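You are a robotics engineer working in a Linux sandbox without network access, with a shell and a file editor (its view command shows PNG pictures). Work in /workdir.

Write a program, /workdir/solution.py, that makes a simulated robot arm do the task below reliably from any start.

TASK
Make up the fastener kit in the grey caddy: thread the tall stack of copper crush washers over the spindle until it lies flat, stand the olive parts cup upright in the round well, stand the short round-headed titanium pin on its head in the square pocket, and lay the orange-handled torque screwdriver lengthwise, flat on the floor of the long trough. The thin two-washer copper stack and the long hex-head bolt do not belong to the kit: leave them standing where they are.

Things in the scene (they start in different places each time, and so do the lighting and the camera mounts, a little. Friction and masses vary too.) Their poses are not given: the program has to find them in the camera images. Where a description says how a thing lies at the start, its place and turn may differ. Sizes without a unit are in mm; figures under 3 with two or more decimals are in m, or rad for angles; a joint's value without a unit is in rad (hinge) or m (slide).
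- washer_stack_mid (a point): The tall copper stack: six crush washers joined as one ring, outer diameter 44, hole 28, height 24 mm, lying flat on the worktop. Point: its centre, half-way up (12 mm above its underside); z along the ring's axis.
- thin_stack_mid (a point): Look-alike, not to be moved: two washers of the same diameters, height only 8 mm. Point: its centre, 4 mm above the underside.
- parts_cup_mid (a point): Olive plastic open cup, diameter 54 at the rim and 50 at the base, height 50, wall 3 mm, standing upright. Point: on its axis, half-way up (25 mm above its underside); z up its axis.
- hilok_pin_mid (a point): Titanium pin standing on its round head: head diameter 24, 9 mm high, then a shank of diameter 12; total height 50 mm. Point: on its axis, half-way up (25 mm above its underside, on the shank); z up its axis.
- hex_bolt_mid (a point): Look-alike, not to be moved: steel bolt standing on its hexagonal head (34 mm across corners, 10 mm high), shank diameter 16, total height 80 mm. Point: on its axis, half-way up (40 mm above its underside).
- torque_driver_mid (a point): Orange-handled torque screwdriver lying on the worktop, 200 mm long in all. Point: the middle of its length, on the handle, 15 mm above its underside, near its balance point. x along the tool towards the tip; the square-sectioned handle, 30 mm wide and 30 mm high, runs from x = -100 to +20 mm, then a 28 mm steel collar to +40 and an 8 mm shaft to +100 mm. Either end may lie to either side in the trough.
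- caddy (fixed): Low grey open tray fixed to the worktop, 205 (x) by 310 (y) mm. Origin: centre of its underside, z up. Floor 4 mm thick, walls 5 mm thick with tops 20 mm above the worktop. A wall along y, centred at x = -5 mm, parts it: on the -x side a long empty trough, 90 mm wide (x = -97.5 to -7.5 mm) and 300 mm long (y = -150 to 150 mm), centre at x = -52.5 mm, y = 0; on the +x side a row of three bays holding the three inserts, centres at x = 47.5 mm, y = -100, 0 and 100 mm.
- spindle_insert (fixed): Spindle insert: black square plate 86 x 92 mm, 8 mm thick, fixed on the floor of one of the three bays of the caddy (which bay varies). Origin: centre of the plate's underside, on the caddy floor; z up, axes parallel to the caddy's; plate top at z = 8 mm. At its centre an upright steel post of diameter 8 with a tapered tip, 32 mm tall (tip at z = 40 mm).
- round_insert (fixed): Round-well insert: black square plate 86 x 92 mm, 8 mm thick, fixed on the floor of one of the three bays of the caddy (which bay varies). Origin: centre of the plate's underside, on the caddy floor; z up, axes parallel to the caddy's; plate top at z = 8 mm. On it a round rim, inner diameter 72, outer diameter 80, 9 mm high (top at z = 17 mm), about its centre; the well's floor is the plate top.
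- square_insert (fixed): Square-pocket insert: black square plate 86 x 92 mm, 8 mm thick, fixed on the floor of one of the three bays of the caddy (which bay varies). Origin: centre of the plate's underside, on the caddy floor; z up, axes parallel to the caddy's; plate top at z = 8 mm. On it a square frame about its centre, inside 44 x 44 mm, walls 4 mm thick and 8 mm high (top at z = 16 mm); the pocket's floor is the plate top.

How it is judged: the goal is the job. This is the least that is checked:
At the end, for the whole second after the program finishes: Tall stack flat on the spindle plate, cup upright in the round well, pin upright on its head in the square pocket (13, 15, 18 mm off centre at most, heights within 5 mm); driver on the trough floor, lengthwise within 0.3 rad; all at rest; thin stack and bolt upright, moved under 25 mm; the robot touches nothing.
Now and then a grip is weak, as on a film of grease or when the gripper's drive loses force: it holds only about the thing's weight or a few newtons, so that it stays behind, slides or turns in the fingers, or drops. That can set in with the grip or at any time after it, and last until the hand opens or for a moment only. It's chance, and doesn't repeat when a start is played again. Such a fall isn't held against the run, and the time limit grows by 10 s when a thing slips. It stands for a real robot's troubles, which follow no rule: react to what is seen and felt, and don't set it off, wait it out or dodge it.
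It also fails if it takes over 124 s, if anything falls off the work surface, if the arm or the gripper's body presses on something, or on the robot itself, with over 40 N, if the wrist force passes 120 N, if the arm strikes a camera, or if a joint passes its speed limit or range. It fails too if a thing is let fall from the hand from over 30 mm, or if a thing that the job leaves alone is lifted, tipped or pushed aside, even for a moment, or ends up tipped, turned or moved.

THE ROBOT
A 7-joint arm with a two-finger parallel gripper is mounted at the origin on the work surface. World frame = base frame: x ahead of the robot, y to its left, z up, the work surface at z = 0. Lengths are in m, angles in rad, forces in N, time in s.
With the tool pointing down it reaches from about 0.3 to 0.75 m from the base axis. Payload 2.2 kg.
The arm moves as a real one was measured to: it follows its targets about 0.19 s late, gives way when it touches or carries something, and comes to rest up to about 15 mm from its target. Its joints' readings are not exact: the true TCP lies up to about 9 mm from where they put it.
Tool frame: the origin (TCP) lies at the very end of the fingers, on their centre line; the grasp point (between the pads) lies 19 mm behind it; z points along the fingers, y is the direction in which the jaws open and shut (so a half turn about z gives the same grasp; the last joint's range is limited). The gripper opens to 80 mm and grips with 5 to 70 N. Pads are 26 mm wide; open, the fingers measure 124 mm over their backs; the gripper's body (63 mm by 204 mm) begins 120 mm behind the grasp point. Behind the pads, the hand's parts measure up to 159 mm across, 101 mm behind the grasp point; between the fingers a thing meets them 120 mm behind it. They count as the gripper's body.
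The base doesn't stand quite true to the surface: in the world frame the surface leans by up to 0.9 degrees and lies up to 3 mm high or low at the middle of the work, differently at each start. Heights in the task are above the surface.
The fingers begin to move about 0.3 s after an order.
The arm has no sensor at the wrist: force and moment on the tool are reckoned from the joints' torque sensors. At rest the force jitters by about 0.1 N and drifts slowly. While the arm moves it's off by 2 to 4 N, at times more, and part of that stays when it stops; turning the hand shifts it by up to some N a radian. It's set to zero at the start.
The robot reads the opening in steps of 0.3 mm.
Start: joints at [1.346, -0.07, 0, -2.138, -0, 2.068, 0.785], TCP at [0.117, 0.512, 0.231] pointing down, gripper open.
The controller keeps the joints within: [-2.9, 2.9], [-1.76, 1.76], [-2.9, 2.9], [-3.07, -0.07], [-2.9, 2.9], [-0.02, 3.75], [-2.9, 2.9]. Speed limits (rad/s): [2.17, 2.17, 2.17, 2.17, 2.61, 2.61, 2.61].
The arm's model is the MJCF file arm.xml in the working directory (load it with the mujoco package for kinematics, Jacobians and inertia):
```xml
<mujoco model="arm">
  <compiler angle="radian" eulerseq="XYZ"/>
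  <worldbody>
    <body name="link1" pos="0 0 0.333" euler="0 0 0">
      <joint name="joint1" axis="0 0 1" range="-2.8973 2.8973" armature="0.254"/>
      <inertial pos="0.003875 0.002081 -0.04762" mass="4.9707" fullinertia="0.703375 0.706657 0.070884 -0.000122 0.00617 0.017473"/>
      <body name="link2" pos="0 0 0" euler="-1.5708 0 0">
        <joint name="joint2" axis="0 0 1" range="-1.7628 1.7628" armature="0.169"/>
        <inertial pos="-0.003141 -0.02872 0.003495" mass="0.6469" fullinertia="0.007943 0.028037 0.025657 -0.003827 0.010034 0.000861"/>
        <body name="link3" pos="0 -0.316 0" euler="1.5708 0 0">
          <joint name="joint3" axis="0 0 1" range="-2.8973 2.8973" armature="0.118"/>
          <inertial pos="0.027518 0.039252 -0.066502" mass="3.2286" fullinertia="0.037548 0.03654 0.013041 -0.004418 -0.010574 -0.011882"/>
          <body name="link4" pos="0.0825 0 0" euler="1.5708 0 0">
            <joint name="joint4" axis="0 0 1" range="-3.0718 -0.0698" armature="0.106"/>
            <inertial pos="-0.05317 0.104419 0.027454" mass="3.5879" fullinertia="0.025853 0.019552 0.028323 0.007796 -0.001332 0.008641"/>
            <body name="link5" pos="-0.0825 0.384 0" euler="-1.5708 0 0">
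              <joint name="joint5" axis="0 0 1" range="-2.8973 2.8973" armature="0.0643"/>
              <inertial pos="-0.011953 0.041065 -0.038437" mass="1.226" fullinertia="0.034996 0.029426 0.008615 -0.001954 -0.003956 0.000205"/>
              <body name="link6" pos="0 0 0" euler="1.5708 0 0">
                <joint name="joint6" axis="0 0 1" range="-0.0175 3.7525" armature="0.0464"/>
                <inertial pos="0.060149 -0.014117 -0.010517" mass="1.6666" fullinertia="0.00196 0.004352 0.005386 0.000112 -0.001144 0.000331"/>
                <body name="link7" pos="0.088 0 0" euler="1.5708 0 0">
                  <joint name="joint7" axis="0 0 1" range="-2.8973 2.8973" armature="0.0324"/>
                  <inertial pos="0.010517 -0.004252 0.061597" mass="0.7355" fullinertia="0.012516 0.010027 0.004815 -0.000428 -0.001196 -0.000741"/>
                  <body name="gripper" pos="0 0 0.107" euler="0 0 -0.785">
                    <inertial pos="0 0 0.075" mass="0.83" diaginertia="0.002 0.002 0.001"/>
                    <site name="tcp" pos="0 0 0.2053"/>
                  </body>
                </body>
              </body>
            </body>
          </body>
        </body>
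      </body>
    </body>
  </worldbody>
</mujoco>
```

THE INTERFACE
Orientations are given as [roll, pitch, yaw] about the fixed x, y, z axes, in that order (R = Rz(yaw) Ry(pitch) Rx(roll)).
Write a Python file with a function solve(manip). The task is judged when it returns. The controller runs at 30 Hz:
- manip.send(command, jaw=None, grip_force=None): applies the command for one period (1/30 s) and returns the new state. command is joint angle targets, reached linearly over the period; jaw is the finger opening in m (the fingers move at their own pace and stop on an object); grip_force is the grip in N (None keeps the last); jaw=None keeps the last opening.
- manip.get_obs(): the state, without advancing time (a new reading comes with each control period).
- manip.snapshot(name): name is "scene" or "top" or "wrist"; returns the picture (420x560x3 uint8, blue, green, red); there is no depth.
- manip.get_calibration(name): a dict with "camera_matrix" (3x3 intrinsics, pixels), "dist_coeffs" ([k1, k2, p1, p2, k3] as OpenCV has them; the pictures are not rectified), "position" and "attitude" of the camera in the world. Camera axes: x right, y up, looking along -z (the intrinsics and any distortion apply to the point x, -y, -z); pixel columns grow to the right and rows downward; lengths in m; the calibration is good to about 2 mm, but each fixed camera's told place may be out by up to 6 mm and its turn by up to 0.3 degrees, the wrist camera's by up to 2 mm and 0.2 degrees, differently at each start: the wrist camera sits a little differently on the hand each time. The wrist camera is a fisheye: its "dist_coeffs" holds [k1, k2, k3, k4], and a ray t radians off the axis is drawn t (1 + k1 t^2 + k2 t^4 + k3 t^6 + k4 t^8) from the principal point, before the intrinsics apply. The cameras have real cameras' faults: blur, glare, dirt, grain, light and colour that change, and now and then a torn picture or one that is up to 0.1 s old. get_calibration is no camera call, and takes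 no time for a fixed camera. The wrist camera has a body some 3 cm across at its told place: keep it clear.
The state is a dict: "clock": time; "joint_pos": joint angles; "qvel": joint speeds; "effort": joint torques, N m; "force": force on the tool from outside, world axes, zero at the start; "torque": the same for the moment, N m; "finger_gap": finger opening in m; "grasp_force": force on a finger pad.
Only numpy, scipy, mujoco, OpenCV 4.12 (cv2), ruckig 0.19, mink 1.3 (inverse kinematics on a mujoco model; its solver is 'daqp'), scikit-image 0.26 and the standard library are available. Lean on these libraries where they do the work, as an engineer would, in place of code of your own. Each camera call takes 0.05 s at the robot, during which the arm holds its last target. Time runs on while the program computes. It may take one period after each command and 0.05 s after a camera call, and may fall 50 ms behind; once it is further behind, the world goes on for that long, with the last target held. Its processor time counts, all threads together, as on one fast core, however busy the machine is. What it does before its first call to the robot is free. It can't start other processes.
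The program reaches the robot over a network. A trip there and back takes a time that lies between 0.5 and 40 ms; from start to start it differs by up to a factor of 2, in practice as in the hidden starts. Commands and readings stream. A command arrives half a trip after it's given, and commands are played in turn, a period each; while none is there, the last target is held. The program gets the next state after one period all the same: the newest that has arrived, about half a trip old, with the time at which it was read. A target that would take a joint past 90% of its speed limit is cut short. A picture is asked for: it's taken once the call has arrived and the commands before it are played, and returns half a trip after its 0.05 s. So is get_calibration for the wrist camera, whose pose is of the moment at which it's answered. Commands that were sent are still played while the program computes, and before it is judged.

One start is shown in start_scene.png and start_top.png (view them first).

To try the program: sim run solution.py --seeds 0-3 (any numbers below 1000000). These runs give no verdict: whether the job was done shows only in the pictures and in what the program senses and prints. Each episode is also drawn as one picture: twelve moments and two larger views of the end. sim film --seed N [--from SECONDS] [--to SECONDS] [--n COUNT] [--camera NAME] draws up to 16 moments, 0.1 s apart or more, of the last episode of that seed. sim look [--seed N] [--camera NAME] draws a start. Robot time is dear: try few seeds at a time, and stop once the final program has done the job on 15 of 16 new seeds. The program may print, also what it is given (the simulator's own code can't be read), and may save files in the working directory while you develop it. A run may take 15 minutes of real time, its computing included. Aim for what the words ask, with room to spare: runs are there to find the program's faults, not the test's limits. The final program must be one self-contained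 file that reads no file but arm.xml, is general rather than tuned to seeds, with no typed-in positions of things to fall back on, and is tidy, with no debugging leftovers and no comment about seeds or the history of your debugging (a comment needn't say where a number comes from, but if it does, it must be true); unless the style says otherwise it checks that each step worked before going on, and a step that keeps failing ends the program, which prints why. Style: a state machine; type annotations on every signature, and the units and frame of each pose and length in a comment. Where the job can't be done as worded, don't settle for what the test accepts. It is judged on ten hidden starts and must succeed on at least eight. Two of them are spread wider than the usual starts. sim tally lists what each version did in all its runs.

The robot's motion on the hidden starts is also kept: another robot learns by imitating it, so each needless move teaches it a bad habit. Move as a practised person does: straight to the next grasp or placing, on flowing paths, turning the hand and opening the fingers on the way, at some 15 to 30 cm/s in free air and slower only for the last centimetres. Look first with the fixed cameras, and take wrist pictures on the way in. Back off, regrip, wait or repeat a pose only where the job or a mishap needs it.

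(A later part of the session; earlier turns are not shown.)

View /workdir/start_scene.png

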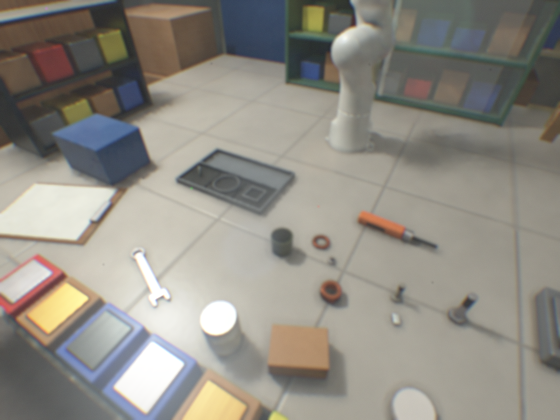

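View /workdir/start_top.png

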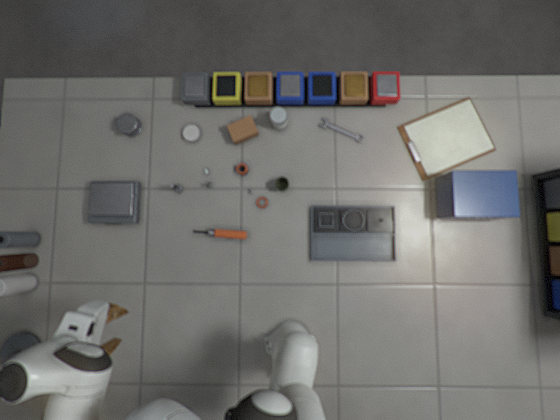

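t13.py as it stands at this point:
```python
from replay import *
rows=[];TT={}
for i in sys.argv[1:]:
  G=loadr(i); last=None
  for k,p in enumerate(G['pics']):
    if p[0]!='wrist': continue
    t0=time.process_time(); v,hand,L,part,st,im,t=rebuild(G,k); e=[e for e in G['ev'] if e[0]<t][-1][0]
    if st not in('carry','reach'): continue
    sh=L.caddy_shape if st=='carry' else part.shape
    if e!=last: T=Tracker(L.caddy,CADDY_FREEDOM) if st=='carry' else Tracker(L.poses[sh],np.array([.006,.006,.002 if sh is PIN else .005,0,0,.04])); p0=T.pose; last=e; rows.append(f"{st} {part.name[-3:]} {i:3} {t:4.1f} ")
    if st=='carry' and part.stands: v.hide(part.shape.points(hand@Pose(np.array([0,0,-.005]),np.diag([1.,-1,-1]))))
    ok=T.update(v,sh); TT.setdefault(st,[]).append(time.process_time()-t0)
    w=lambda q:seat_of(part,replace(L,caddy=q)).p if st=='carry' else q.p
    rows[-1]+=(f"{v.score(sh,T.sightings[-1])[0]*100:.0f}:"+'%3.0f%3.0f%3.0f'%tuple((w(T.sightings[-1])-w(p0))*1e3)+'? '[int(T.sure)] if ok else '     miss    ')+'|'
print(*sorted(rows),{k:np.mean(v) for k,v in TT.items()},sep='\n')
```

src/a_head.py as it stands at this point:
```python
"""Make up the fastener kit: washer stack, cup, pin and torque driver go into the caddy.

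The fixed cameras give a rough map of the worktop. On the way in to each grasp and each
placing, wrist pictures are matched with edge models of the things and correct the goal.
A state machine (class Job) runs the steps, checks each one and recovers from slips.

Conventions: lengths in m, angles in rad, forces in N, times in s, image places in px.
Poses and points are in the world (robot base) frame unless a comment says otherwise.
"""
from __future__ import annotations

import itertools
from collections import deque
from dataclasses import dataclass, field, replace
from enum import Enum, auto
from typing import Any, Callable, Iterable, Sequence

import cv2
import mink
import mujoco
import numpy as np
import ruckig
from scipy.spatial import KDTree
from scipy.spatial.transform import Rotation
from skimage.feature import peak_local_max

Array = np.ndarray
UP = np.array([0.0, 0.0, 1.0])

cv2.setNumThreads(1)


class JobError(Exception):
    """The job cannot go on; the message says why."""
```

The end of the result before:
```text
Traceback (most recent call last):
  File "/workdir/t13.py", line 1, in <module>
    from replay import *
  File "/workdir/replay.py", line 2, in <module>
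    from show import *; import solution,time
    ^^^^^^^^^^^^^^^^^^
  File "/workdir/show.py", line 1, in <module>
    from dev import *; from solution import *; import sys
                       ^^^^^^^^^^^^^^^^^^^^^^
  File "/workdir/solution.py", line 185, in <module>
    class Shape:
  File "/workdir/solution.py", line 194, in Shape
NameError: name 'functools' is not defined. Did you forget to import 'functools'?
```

```bash
cd /workdir; sed -i 's/^import itertools/import functools\nimport itertools/' src/a_head.py; python t13.py h10 h11 h12 h14 h15 h16 5
```

```text
carry ack 5   38.1 65: -0 -0  1?|71: -0 -1  1 |71: -0 -1  1 |71:  1 -0  0 |
carry ack h10 31.9 41:  8 -3  6?|66:  1 -0 -1 |78:  0  1 -0 |67:  1  1 -2 |78:  1  1 -1 |
carry ack h11 31.6 60: -4 -1 -3?|64: -3  0 -2 |62: -3  0 -1 |
carry ack h12 31.7 55:  2  1  5?|62:  1  1  4 |67:  1  1  4 |73:  1  2  2 |
carry ack h12 33.7 63: -0 -8  9?|58:  0 -8 13 |65: -0 -9 11 |67: -0 -7 13 |70: -0 -6 11 |
carry ack h14 24.3 50: -1  3  5?|57: -1 -0  5 |67: -0 -0  4 |70: -0  1  3 |
carry ack h15 31.5 52:  0  0 -1?|60: -0 -4 -2 |64: -0 -3 -0 |66:  0 -2 -1 |
carry ack h16 42.3 61:  0  3  9?|59: -1 -1  4 |66:  1  0  5 |68:  1  1  4 |
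carry cup 5    6.9 63:  5 -1  2?|65:  4 -3  2 |64:  5 -3  3 |
carry cup h10  7.7 71:  0 -7  2?|72:  0 -6  3 |76:  1 -6  4 |
carry cup h11  7.6 61:  8-11  1?|66:  7-12  2 |66:  7-13 -3 |68:  7-11  0 |
carry cup h12  7.5 56:  6-11 10?|53:  5-14 13 |70:  6-14 11 |
carry cup h14 15.3 60:  0 -3 -5?|62: -0 -3 -4 |55: -1 -3 -6 |63:  0 -2 -5 |
carry cup h15  7.0 59: 16-25  6?|53:  9 -8 10?|58: 17 -9 14 |59: 11-11  2 |62: 10-12  2 |
carry cup h16 10.4 60:  2 -0 11?|65:  2 -2 11 |68:  2 -1 12 |
carry pin 5   15.5 53: -0 -2 -4?|55: -0 -2 -5 |64: -0 -2 -4 |
carry pin h10 14.7 64:  0  4  5?|65:  0  2  3 |68:  0  2  5 |
carry pin h11 16.7 63: -2 -1 -1?|69: -1 -2 -1 |71: -0 -0  1 |
carry pin h12 16.2 65: -0  0  2?|64:  1 -1  1 |69:  1  1  1 |70:  1  1  1 |
carry pin h14  6.6 54:  5 -8  8?|64:  5 -8  8 |72:  6 -8  7 |
carry pin h15 15.9 60: -0  2 -0?|65:  0 -1  0 |65:  0 -1  1 |
carry pin h16 25.9 47:  2  4 -1?|45:  1  0  6 |43:  2  0  4 |
carry ver 5   24.3 47: -2 -1  7?|52: -2 -2  5 |61: -2 -2  5 |63: -1 -1  5 |66: -1 -0  5 |
carry ver h10 22.6 57:  1 -7 -2?|61: -1 -2 -1 |62: -0 -1 -0 |69:  0 -1  0 |
carry ver h11 24.6 51: -1  3  4?|54: -0 -1  0 |57:  1  0  3 |55:  1  1  1 |
carry ver h12 24.0 50: -0 -3 -1?|49: -1 -2 -0 |57: -0 -1 -0 |57: -0  0  0 |
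carry ver h14 32.2 49: -0  1 -5?|57:  1 -0 -4 |59:  0 -0 -0 |62:  0  1 -0 |
carry ver h15 24.9 52: -3  5  0?|51: -3  1  1 |56: -2 -2  2 |55: -2 -0  2 |
carry ver h16 33.7 48: -2 -6  7?|52: -1 -1  5 |56: -0 -0  3 |48:  1  1  4 |
reach ack 5   29.6 65:  5 -7 -1?|54:  5 -7  6 |56:  5 -6 12 |
reach ack 5   34.2 59:  0  0 -0?|62: -1  2  0 |51: -1  1  1 |
reach ack h10 27.6 61:  3 -7 10?|64:  4 -8  6 |62:  2 -7  5 |
reach ack h11 28.4 56:  9 -7  2?|63:  9 -6  2 |55: 10 -4  0 |
reach ack h12 28.1 65:  5 -8  4?|70:  4 -8  5 |66:  4 -6  6 |69:  3 -5  4 |
reach ack h14 20.1 61:  9-14  9?|70:  9-12  9 |54:  9-10  6 |
reach ack h15 28.6 58:  1-10  8?|57:  1 -8 10 |45:  1 -6  6 |
reach ack h16 38.2 71:  7  0 -0?|70:  8  1  5 |70:  8  3  5 |66:  7  5  6 |
reach cup 5    4.1 71:  6 -2  2?|72:  6 -1  2 |71:  6 -2 -2 |
reach cup h10  4.3 54:  2 -3  6?|70:  2 -4  2 |77:  4 -4  5 |76:  3 -3  0 |
reach cup h11  3.5 60: 11 -4 -2?|62: 12 -5 -4 |64: 12 -4 -0 |66: 11 -3 -1 |
reach cup h12  3.1 63:  6 -6  1?|66:  5 -5  1 |68:  6 -5  5 |61:  5 -5 -2 |
reach cup h14 10.4 60: 18-16-10?|53: 19-11-10 |66: 11-10  7 |60: 10 -8  6 |68: 11 -9  5 |69: 11-10  5 |61: 12-10 -1 |
reach cup h15  3.1 57:  6 -4  2?|61:  7 -3  5 |68:  8 -4  6 |68:  7 -2  5 |
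reach cup h16  4.2 54:  9 -3  7?|58:  8 -2  6 |63:  8 -1  9 |63:  8 -0  9 |
reach cup h16  6.7 63: -1  3 -1?|62: -1  3 -1 |61: -1  3 -0 |
reach pin 5   10.8      miss    |42:  6 -3  2?|52:  6 -1  3 |54:  7  1  2 |
reach pin h10 11.8      miss    |44:  3 -2  2?|53:  3  0  3 |60:  2  2  2 |
reach pin h11 12.2 34: 15 -1  1?|46: 14  2  2 |48: 12  3  1 |
reach pin h12 12.4 37: 11 -6  2?|53: 11 -5  4 |58: 10 -4  4 |
reach pin h14  3.3 50:  8 -4  1?|52: 10 -5  2 |56: 11 -6  3 |59: 10 -5  2 |
reach pin h15 11.5 42: 13 -6  2?|37: 10  2  4 |46: 10 -1  5 |60: 11 -0  4 |
reach pin h16 14.9      miss    |43: 14 -4  1?|48: 14 -4  2 |50: 13 -2  3 |47: 13 -2  4 |
reach pin h16 17.9 51: -0  2  1?|55: -0  3  3 |
reach pin h16 22.9 57: -0 -1  1?|60: -0 -0  3 |
reach ver 5   20.2 69:  4 -5 -2?|70:  5 -4  1 |74:  5 -2  0 |67: -2  1 -4 |
reach ver h10 18.9 65:  5 -3  3?|54: -1  1  4 |71: -0 -5  0 |62:  2  2 -3 |
reach ver h11 20.9 52: 10 -4 -6?|69: 10 -3-11 |73:  8 -0 -8 |
reach ver h12 20.2 68:  2 -8 -4?|70:  2 -9  4 |72:  2 -8  4 |63:  2 -5 -2 |
reach ver h14 28.2 58:  9-14  1?|65:  8-12  3 |73:  7 -9  2 |75:  7 -9  3 |
reach ver h15 20.8 66:  7 -9  5?|59:  5 -5 -2 |82:  5 -8  1 |84:  4 -6  0 |
reach ver h16 30.0 44:  5 -2  3?|63:  5  0  1 |69:  4  2  2 |
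{'reach': np.float64(0.06770895387931039), 'carry': np.float64(0.17052315930275222)}
```

```bash
cd /workdir && wc -l src/*.py && cat src/a_head.py src/b_geom.py src/c_vis.py
```

```bash
cd /workdir && cat src/f_arm.py src/g_plan.py
```

```bash
cd /workdir && cat src/h_track.py
```

```bash
cd /workdir && cat src/i_job.py
```

```text
   37 src/a_head.py
  210 src/b_geom.py
  232 src/c_vis.py
  146 src/d_map.py
  100 src/e_survey.py
  261 src/f_arm.py
  176 src/g_plan.py
  234 src/h_track.py
  380 src/i_job.py
 1776 total
"""Make up the fastener kit: washer stack, cup, pin and torque driver go into the caddy.

The fixed cameras give a rough map of the worktop. On the way in to each grasp and each
placing, wrist pictures are matched with edge models of the things and correct the goal.
A state machine (class Job) runs the steps, checks each one and recovers from slips.

Conventions: lengths in m, angles in rad, forces in N, times in s, image places in px.
Poses and points are in the world (robot base) frame unless a comment says otherwise.
"""
from __future__ import annotations

import functools
import itertools
from collections import deque
from dataclasses import dataclass, field, replace
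from enum import Enum, auto
from typing import Any, Callable, Iterable, Sequence

import cv2
import mink
import mujoco
import numpy as np
import ruckig
from scipy.spatial import KDTree
from scipy.spatial.transform import Rotation
from skimage.feature import peak_local_max

Array = np.ndarray
UP = np.array([0.0, 0.0, 1.0])

cv2.setNumThreads(1)


class JobError(Exception):
    """The job cannot go on; the message says why."""


# --------------------------------------------------------------------------- geometry

@dataclass(frozen=True)
class Pose:
    p: Array  # origin, m, in the parent frame
    R: Array  # the axes as columns, in the parent frame

    def __matmul__(self, other: Pose) -> Pose:
        return Pose(self.p + self.R @ other.p, self.R @ other.R)

    def inverse(self) -> Pose:
        return Pose(-self.R.T @ self.p, self.R.T)

    def apply(self, points: Array) -> Array:
        """Points (m) from this frame into the parent frame."""
        return points @ self.R.T + self.p

    def local(self, points: Array) -> Array:
        """Points (m) from the parent frame into this frame."""
        return (points - self.p) @ self.R

    def moved(self, shift: Array) -> Pose:
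        """The same pose shifted (m, parent frame)."""
        return Pose(self.p + shift, self.R)


def turn(vector: Sequence[float] | Array) -> Array:
    """Rotation matrix of a rotation vector (rad)."""
    return cv2.Rodrigues(np.asarray(vector, float))[0]


def turn_vector(rotation: Array) -> Array:
    """Rotation vector (rad) of a rotation matrix."""
    return Rotation.from_matrix(rotation).as_rotvec()


def lying(heading: float) -> Array:
    """Rotation that lays a shape's z axis level, along the heading (rad, world)."""
    return turn(UP * heading) @ turn([0, np.pi / 2, 0])


def heading_of(vector: Array) -> float:
    """Direction (rad) of a vector in the xy plane."""
    return float(np.arctan2(vector[1], vector[0]))


def flat_distance(a: Array, b: Array) -> float:
    """Horizontal distance (m) between two world points."""
    return float(np.hypot(a[0] - b[0], a[1] - b[1]))


@dataclass(frozen=True)
class Tube:
    """A cylinder or cone about the z axis. All sizes in m, in the shape's frame."""
    z0: float
    z1: float
    r0: float  # outer radius at z0
    r1: float  # outer radius at z1
    wall: float = np.inf  # wall thickness; infinite if solid
    x: float = 0.0
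    y: float = 0.0

    def depth(self, points: Array) -> Array:
        """How far (m) each point (shape frame) lies inside; negative outside."""
        z = points[..., 2]
        radius = self.r0 + (self.r1 - self.r0) * (z - self.z0) / (self.z1 - self.z0)
        inward = radius - np.hypot(points[..., 0] - self.x, points[..., 1] - self.y)
        return np.minimum(np.minimum(inward, self.wall - inward),
                          np.minimum(z - self.z0, self.z1 - z))

    def outlines(self, eye: Array, step: float) -> list[Array]:
        """Rims and silhouettes seen from the eye, as polylines (m, shape frame)."""
        lines = []
        for inset in (0.0, self.wall) if self.wall < self.r0 else (0.0,):
            for z, r in ((self.z0, self.r0 - inset), (self.z1, self.r1 - inset)):
                a = np.linspace(0, 2 * np.pi, max(9, int(2 * np.pi * r / step)))
                lines.append(np.stack([self.x + r * np.cos(a), self.y + r * np.sin(a),
                                       np.full_like(a, z)], 1))
        towards = eye[:2] - (self.x, self.y)
        half = np.arccos(min(1.0, self.r0 / (np.hypot(*towards) + 1e-9)))
        for a in heading_of(towards) + np.array([-half, half]) if half else ():
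            ends = [(self.x + r * np.cos(a), self.y + r * np.sin(a), z)
                    for z, r in ((self.z0, self.r0), (self.z1, self.r1))]
            lines.append(np.linspace(*ends, 2 + int((self.z1 - self.z0) / step)))
        return lines


@dataclass(frozen=True)
class Box:
    """A block, or a rectangular frame open along z. All sizes in m, in the shape's frame."""
    z0: float
    z1: float
    half_x: float
    half_y: float
    wall: float = np.inf  # wall thickness; infinite if solid
    x: float = 0.0
    y: float = 0.0

    def depth(self, points: Array) -> Array:
        """How far (m) each point (shape frame) lies inside; negative outside."""
        z = points[..., 2]
        inward = np.minimum(self.half_x - np.abs(points[..., 0] - self.x),
                            self.half_y - np.abs(points[..., 1] - self.y))
        return np.minimum(np.minimum(inward, self.wall - inward),
                          np.minimum(z - self.z0, self.z1 - z))

    def outlines(self, eye: Array, step: float) -> list[Array]:
        """The edges as polylines (m, shape frame); they are the same from any eye."""
        lines = []
        signs = np.array([[1, 1, 0], [-1, 1, 0], [-1, -1, 0], [1, -1, 0]])
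        for inset in (0.0, self.wall) if self.wall < self.half_x else (0.0,):
            low = signs * (self.half_x - inset, self.half_y - inset, 0) + (self.x, self.y, self.z0)
            high = low + UP * (self.z1 - self.z0)
            for i in range(4):
                for a, b in ((low[i - 1], low[i]), (high[i - 1], high[i]), (low[i], high[i])):
                    count = 1 + int(np.abs(b - a).max() / step)
                    lines.append(a + np.arange(count + 1)[:, None] / count * (b - a))
        return lines


@dataclass(frozen=True)
class Bar:
    """A square bar with rounded corners, along the z axis. Sizes in m, in the shape's frame."""
    z0: float
    z1: float
    half: float  # half its width
    corner: float  # radius

    def depth(self, points: Array) -> Array:
        """How far (m) each point (shape frame) lies inside; negative outside."""
        beyond = np.maximum(np.abs(points[..., :2]) - (self.half - self.corner), 0)
        return np.minimum(self.corner - np.linalg.norm(beyond, axis=-1),
                          np.minimum(points[..., 2] - self.z0, self.z1 - points[..., 2]))

    def outlines(self, eye: Array, step: float) -> list[Array]:
        """End faces and silhouettes seen from the eye, as polylines (m, shape frame)."""
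        flat = self.half - self.corner
        side = np.array([-eye[1], eye[0]]) / np.hypot(eye[0], eye[1])
        side = flat * np.sign(side) + self.corner * side
        lines = [np.linspace((*xy, self.z0), (*xy, self.z1), int((self.z1 - self.z0) / step))
                 for xy in (side, -side)]
        for z, quarter in itertools.product((self.z0, self.z1), range(4)):
            rim = np.linspace((self.half, -flat, z), (self.half, flat, z), 5)
            lines.append(rim @ turn(UP * quarter * np.pi / 2))
        return lines


@dataclass(frozen=True)
class Shape:
    solids: tuple[Tube | Box | Bar, ...]
    step: float  # spacing of edge samples, m
    fillers: tuple[Tube, ...] = ()  # solids that hide edges but show none of their own

    def depth(self, points: Array) -> Array:
        """How far (m) each point (shape frame) lies inside; negative outside."""
        return np.max([solid.depth(points) for solid in self.solids + self.fillers], axis=0)

    @functools.cached_property
    def wireframe(self) -> Array:
        """Points all along the edges (m, shape frame)."""
        return np.unique(np.vstack([line for solid in self.solids for eye in np.eye(3)[:2] + 0.01
                                    for line in solid.outlines(eye, self.step)]), axis=0)

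    def points(self, pose: Pose) -> Array:
        """The wireframe (m) in the pose's parent frame."""
        return pose.apply(self.wireframe)

    def visible_edges(self, pose: Pose, eye: Array) -> Array:
        """Ends (2 x n x 3, m, shape frame) of the edge pieces seen from a world point."""
        return edges_seen_from(self, tuple(np.round(pose.local(eye), 2) + 1e-4))


@functools.lru_cache(maxsize=64)
def edges_seen_from(shape: Shape, eye: tuple[float, ...]) -> Array:
    """Shape.visible_edges, for an eye in the shape's frame (m)."""
    lines = [line for solid in shape.solids for line in solid.outlines(np.array(eye), shape.step)]
    ends = np.array([np.vstack([line[:-1] for line in lines]), np.vstack([line[1:] for line in lines])])
    middle = ends.mean(0)
    ray = eye - middle
    ray /= np.linalg.norm(ray, axis=1, keepdims=True)
    probes = (middle + SIGHT_PROBES * ray).astype(np.float32)
    return ends[:, shape.depth(probes).max(0) < 3e-4]


SIGHT_PROBES = np.geomspace(0.0015, 0.07, 16)[:, None, None]  # along a line of sight, m

# Each loose thing's frame has its origin at mid length and z along its axis.
STACK = Shape((Tube(-0.012, 0.012, 0.022, 0.022, 0.008),), 0.003)
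THIN_STACK = Shape((Tube(-0.004, 0.004, 0.022, 0.022, 0.008),), 0.003)
CUP = Shape((Tube(-0.025, 0.025, 0.025, 0.027, 0.003),), 0.004, (Tube(-0.026, -0.019, 0.0235, 0.0235),))
PIN = Shape((Tube(-0.025, -0.018, 0.012, 0.012), Tube(-0.018, 0.014, 0.006, 0.006),
             Tube(0.014, 0.025, 0.006, 0.006)), 0.002)  # head, shank, dark thread
DISTANT_PIN = Shape((Tube(-0.025, -0.016, 0.012, 0.012), Tube(-0.016, 0.025, 0.006, 0.006)), 0.002)
BOLT = Shape((Tube(-0.04, -0.03, 0.016, 0.016), Tube(-0.03, 0.04, 0.008, 0.008)), 0.003)
DRIVER = Shape((Bar(-0.0985, 0.019, 0.015, 0.006), Tube(0.02, 0.04, 0.014, 0.014),
                Tube(0.04, 0.1, 0.004, 0.004)), 0.005)

# Caddy frame, m: origin at the centre of its underside, z up.
CADDY_WALLS = (Box(0, 0.02, 0.1025, 0.155, 0.005), Box(0.004, 0.02, 0.0025, 0.15, x=-0.005))
BAY_X, BAY_YS, PLATE_TOP = 0.0475, (-0.1, 0.0, 0.1), 0.012
TROUGH_X, TROUGH_FLOOR = -0.0525, 0.004
PLATES = tuple(Box(TROUGH_FLOOR, PLATE_TOP, 0.043, 0.046, x=BAY_X, y=y) for y in BAY_YS)


def insert_solids(round_y: float, square_y: float) -> tuple[Tube, Box]:
    """The well's rim and the pocket's frame, in the bays at these y (m, caddy frame)."""
    return (Tube(PLATE_TOP, 0.021, 0.04, 0.04, 0.004, BAY_X, round_y),
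            Box(PLATE_TOP, 0.020, 0.026, 0.026, 0.004, BAY_X, square_y))


# --------------------------------------------------------------------------- pictures

@dataclass(frozen=True)
class Camera:
    matrix: Array  # intrinsics, px
    distortion: Array  # five coefficients, or four for the fisheye
    pose: Pose  # optical frame (x right, y down, z ahead) in the world, m

    @staticmethod
    def from_calibration(told: dict[str, Any]) -> Camera:
        axes = Rotation.from_euler("xyz", told["attitude"]).as_matrix() * (1, -1, -1)
        return Camera(np.array(told["camera_matrix"], float), np.array(told["dist_coeffs"], float),
                      Pose(np.array(told["position"], float), axes))

    def project(self, points: Array) -> Array:
        """Pixels of world points (m)."""
        model = cv2.fisheye if len(self.distortion) == 4 else cv2
        local = self.pose.local(points).reshape(-1, 1, 3)
        local[..., 2] = np.maximum(local[..., 2], 0.6 * np.hypot(local[..., 0], local[..., 1]))
        pixels = model.projectPoints(local, np.zeros(3), np.zeros(3), self.matrix, self.distortion)
        return pixels[0].reshape(points.shape[:-1] + (2,))

    def zoomed(self, factor: float) -> Camera:
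        """The camera of a picture enlarged by the factor."""
        shift = (factor - 1) / 2
        zoom = np.array([[factor, 0, shift], [0, factor, shift], [0, 0, 1]])
        return replace(self, matrix=zoom @ self.matrix)


@dataclass(frozen=True)
class Grid:
    """A level raster of square tiles; rows run along world x and columns along world y."""
    corner: Array  # xy of the first cell, m, world
    tiles: tuple[int, int]
    cell: float  # m
    tile_cells: int

    @property
    def size(self) -> tuple[int, int]:
        return self.tiles[0] * self.tile_cells, self.tiles[1] * self.tile_cells

    def world(self, cells: Array | Sequence[float], z: float) -> Array:
        """World points (m) of (row, column) cells at height z (m)."""
        xy = self.corner + self.cell * np.asarray(cells)
        return np.concatenate([xy, np.full(xy.shape[:-1] + (1,), z)], -1)

    def points(self, z: float) -> Array:
        """World points (m) of all cells at height z (m)."""
        return self.world(np.moveaxis(np.indices(self.size), 0, -1), z)

    def pixels(self, camera: Camera, z: float) -> Array:
        """Where each cell, at height z (m, world), is drawn (px)."""
        rows, columns = (np.arange(-1, n // 10 + 1) * 10 + 4.5 for n in self.size)
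        sparse = self.world(np.stack(np.meshgrid(rows, columns, indexing="ij"), -1), z)
        dense = cv2.resize(camera.project(sparse).astype(np.float32), None, fx=10, fy=10)
        return dense[10:-10, 10:-10]

    def peak(self, scores: Array, z: float) -> tuple[float, Array]:
        """The best score and its world point (m) at height z (m)."""
        cell = np.unravel_index(scores.argmax(), scores.shape)
        return float(scores[cell]), self.world(cell, z)


def sample(image: Array, pixels: Array) -> Array:
    """Image values at a two-dimensional array of pixels; zero outside the picture."""
    return cv2.remap(image, np.ascontiguousarray(pixels, np.float32), None, cv2.INTER_LINEAR)


def blur(image: Array, sigma: float) -> Array:
    """Gaussian blur; sigma in px."""
    return cv2.GaussianBlur(image, (0, 0), sigma)


class View:
    """A picture, its camera, and the directions of its edges.

    An edge is stored as its doubled angle, so that it matches a model whichever side of it
    is the brighter: the metal parts change from dark to bright with the light.
    """

    def __init__(self, image: Array, camera: Camera, smoothing: float, faint: float) -> None:
        """smoothing is in px; faint is the relative slope (1/px) at which an edge counts half."""
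        self.camera = camera
        self.tones = cv2.log(blur(image.astype(np.float32), smoothing) + 20.0)
        gx = cv2.Scharr(self.tones, -1, 1, 0, scale=1 / 32)
        gy = cv2.Scharr(self.tones, -1, 0, 1, scale=1 / 32)
        mean = np.full((1, 3), 1 / 3)
        xx, yy, xy = (cv2.transform(product, mean) for product in (gx * gx, gy * gy, gx * gy))
        energy = xx + yy
        scale = 1 / (0.6 * energy + blur(energy, 2.5) + faint ** 2)
        self.edges = cv2.merge([(xx - yy) * scale, 2 * xy * scale])
        self.clear = np.ones(energy.shape, np.float32)

    def hide(self, points: Array) -> None:
        """Leave out what is covered by the convex hull of these world points (m)."""
        hull = cv2.convexHull(np.rint(self.camera.project(points)).astype(np.int32))
        for layer in (self.edges, self.clear):
            cv2.fillConvexPoly(layer, hull, 0)
            cv2.polylines(layer, [hull], True, 0, 5)

    def hide_edges(self, shape: Shape, pose: Pose) -> None:
        """Leave out the edges that belong to a known shape at a world pose (m)."""
        pieces = self.camera.project(pose.apply(shape.visible_edges(pose, self.camera.pose.p)))
        pieces = list(np.rint(pieces.swapaxes(0, 1)).astype(np.int32, order="C"))
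        for layer in (self.edges, self.clear):
            cv2.polylines(layer, pieces, False, 0, 2)

    def draw(self, ends: Array, pose: Pose) -> tuple[Array, Array, Array]:
        """Middles (px), normals and lengths (px) of edge pieces (m, shape frame) at a pose."""
        a, b = self.camera.project(pose.apply(ends))
        length = np.linalg.norm(b - a, axis=1) + 1e-9
        return (a + b) / 2, (b - a)[:, ::-1] * (1, -1) / length[:, None], length

    def score(self, shape: Shape, pose: Pose) -> tuple[float, float]:
        """How well the shape's edges show at a world pose (about 0 to 1), and the share in view."""
        middle, normal, length = self.draw(shape.visible_edges(pose, self.camera.pose.p), pose)
        match = (sample(self.edges, middle[None])[0] * doubled(normal)).sum(1)
        seen = sample(self.clear, middle[None])[0] @ length
        return float(match @ length / max(seen, 0.3 * length.sum())), float(seen / length.sum())

    def even_score(self, shape: Shape, pose: Pose) -> float:
        """Like the score, but low unless edges of both directions show: one line will not do."""
        middle, normal, length = self.draw(shape.visible_edges(pose, self.camera.pose.p), pose)
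        directions = doubled(normal)
        match = (sample(self.edges, middle[None])[0] * directions).sum(1)
        seen = np.maximum(sample(self.clear, middle[None])[0], 0.5) * length
        axis = doubled(self.draw(np.array([[-0.01 * UP], [0.01 * UP]]), pose)[1])[0]
        along = directions @ axis > 0
        return float(np.sqrt(np.prod([max(match[some] @ length[some], 0) / (seen[some].sum() + 1e-9)
                                      for some in (along, ~along)])))

    def score_map(self, shape: Shape, rotation: Array, z: float, grid: Grid,
                  wanted: Array | None = None) -> Array:
        """The shape's score with its origin at each wanted cell of the grid, at height z (m)."""
        scores = np.zeros(grid.size, np.float32)
        pixels = grid.pixels(self.camera, z)
        n = grid.tile_cells
        for i, j in np.ndindex(*grid.tiles):
            tile = np.s_[i * n:(i + 1) * n, j * n:(j + 1) * n]
            if wanted is not None and not sample(self.clear, pixels[tile])[wanted[tile]].any():
                continue
            pose = Pose(grid.world(((i + 0.5) * n, (j + 0.5) * n), z), rotation)
            middle, normal, length = self.draw(shape.visible_edges(pose, self.camera.pose.p), pose)
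            offsets = np.rint(middle - self.camera.project(pose.p)).astype(int)
            first, span = offsets.min(0), np.ptp(offsets, axis=0)
            template = np.zeros((span[1] + 1, span[0] + 1, 2), np.float32)
            np.add.at(template, tuple((offsets - first).T[::-1]),
                      doubled(normal) * (length / length.sum())[:, None])
            left, top, width, height = cv2.boundingRect(pixels[tile].reshape(-1, 2))
            shift = np.float32([[1, 0, -left - first[0]], [0, 1, -top - first[1]]])
            window = cv2.warpAffine(self.edges, shift, tuple(span + (width + 1, height + 1)),
                                    flags=cv2.INTER_NEAREST)
            scores[tile] = sample(cv2.matchTemplate(window, template, cv2.TM_CCORR),
                                  pixels[tile] - (left, top))
        return scores

    def find(self, shape: Shape, pose: Pose, radius: float) -> tuple[float, Pose]:
        """The best score, and its pose, within a level shift (m) of a world pose."""
        cell = 0.0008  # m
        n = 10 * int(np.ceil(radius / cell / 5))
        grid = Grid(pose.p[:2] - cell * n / 2, (1, 1), cell, n)
        score, point = grid.peak(self.score_map(shape, pose.R, pose.p[2], grid), pose.p[2])
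        return score, Pose(point, pose.R)

    def edges_in_view(self, shape: Shape, pose: Pose) -> Array:
        """Those of Shape.visible_edges that lie in the clear part of the picture."""
        ends = shape.visible_edges(pose, self.camera.pose.p)
        return ends[:, sample(self.clear, self.camera.project(pose.apply(ends.mean(0)[None])))[0] > 0]

    def edge_profiles(self, middle: Array, normal: Array, across: Array) -> Array:
        """How well the picture's edges match each edge piece, at these offsets (px) across it."""
        edges = sample(self.edges, middle[:, None] + across[:, None] * normal[:, None])
        return np.maximum(np.einsum("nkc,nc->nk", edges, doubled(normal)), 0)

    def sweep(self, shape: Shape, pose: Pose) -> Pose:
        """The best of many small shifts, changes of distance and turns of a world pose (m).

        A thin wall has two edges close together, and refining alone can lock onto the wrong one.
        """
        ends = self.edges_in_view(shape, pose)[:, ::2]
        if ends.shape[1] < 10:
            return pose
        middle, normal, length = self.draw(ends, pose)
        centre = pose.apply(ends.mean((0, 1)))
        towards_eye = (self.camera.pose.p - centre) / np.linalg.norm(self.camera.pose.p - centre)

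        def varied(steps: Array) -> Pose:
            twist = turn(UP * 0.012 * steps[3])  # rad
            shift = 0.0015 * np.array([*steps[:2], 0]) + 0.0035 * steps[2] * towards_eye  # m
            return Pose(centre + shift + twist @ (pose.p - centre), twist @ pose.R)

        slopes = np.float32([((self.draw(ends, varied(step))[0] - middle) * normal).sum(1) for step in np.eye(4)])
        profiles = cv2.GaussianBlur(self.edge_profiles(middle, normal, np.arange(-30, 31)), (5, 1), 0.7)
        trials = np.mgrid[-5:6, -5:6, -3:4, -1:2].reshape(4, -1).T
        places = np.clip(np.float32(trials) @ slopes + 30.5, 0, 60).astype(int) + 61 * np.arange(len(length))
        return varied(trials[np.argmax(profiles.take(places) @ length)])

    def refine(self, shape: Shape, pose: Pose, freedom: Array, axes: Array = np.eye(3)) -> Pose:
        """Pull the shape's edges onto the picture's.

        freedom is how far the pose may be out along (m) and about (rad) each of the axes.
        """
        ends = self.edges_in_view(shape, pose)
        if ends.shape[1] < 10:
            return pose

        def varied(change: Array) -> Pose:
            step = change * freedom
            return Pose(pose.p + axes @ step[:3], turn(axes @ step[3:]) @ pose.R)

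        middle, normal, length = self.draw(ends, pose)
        slopes = np.zeros((len(middle), 6))
        for k in np.flatnonzero(freedom):
            nudged = self.draw(ends, varied(0.1 * np.eye(6)[k]))[0]
            slopes[:, k] = ((nudged - middle) * normal).sum(1) / 0.1
        across = np.arange(-8, 8.01, 0.25)  # px
        profile = self.edge_profiles(middle, normal, across) ** 2
        change = np.zeros(6)
        for reach in (2.5, 2.5, 2.0, 2.0, 1.5, 1.5, 1.5, 1.2, 1.2, 1.2, 1.0, 1.0):  # px
            pull = profile * np.exp(-0.5 * ((across - (slopes @ change)[:, None]) / reach) ** 2)
            total = pull.sum(1) + 1e-9
            weighted = slopes.T * (pull.max(1) * length / 2)
            change = np.linalg.solve(weighted @ slopes + np.eye(6), weighted @ (pull @ across / total))
        return varied(change)


def doubled(normals: Array) -> Array:
    """Unit vectors at twice the angles of the given ones."""
    x, y = normals.T
    return np.stack([x * x - y * y, 2 * x * y], 1)
```

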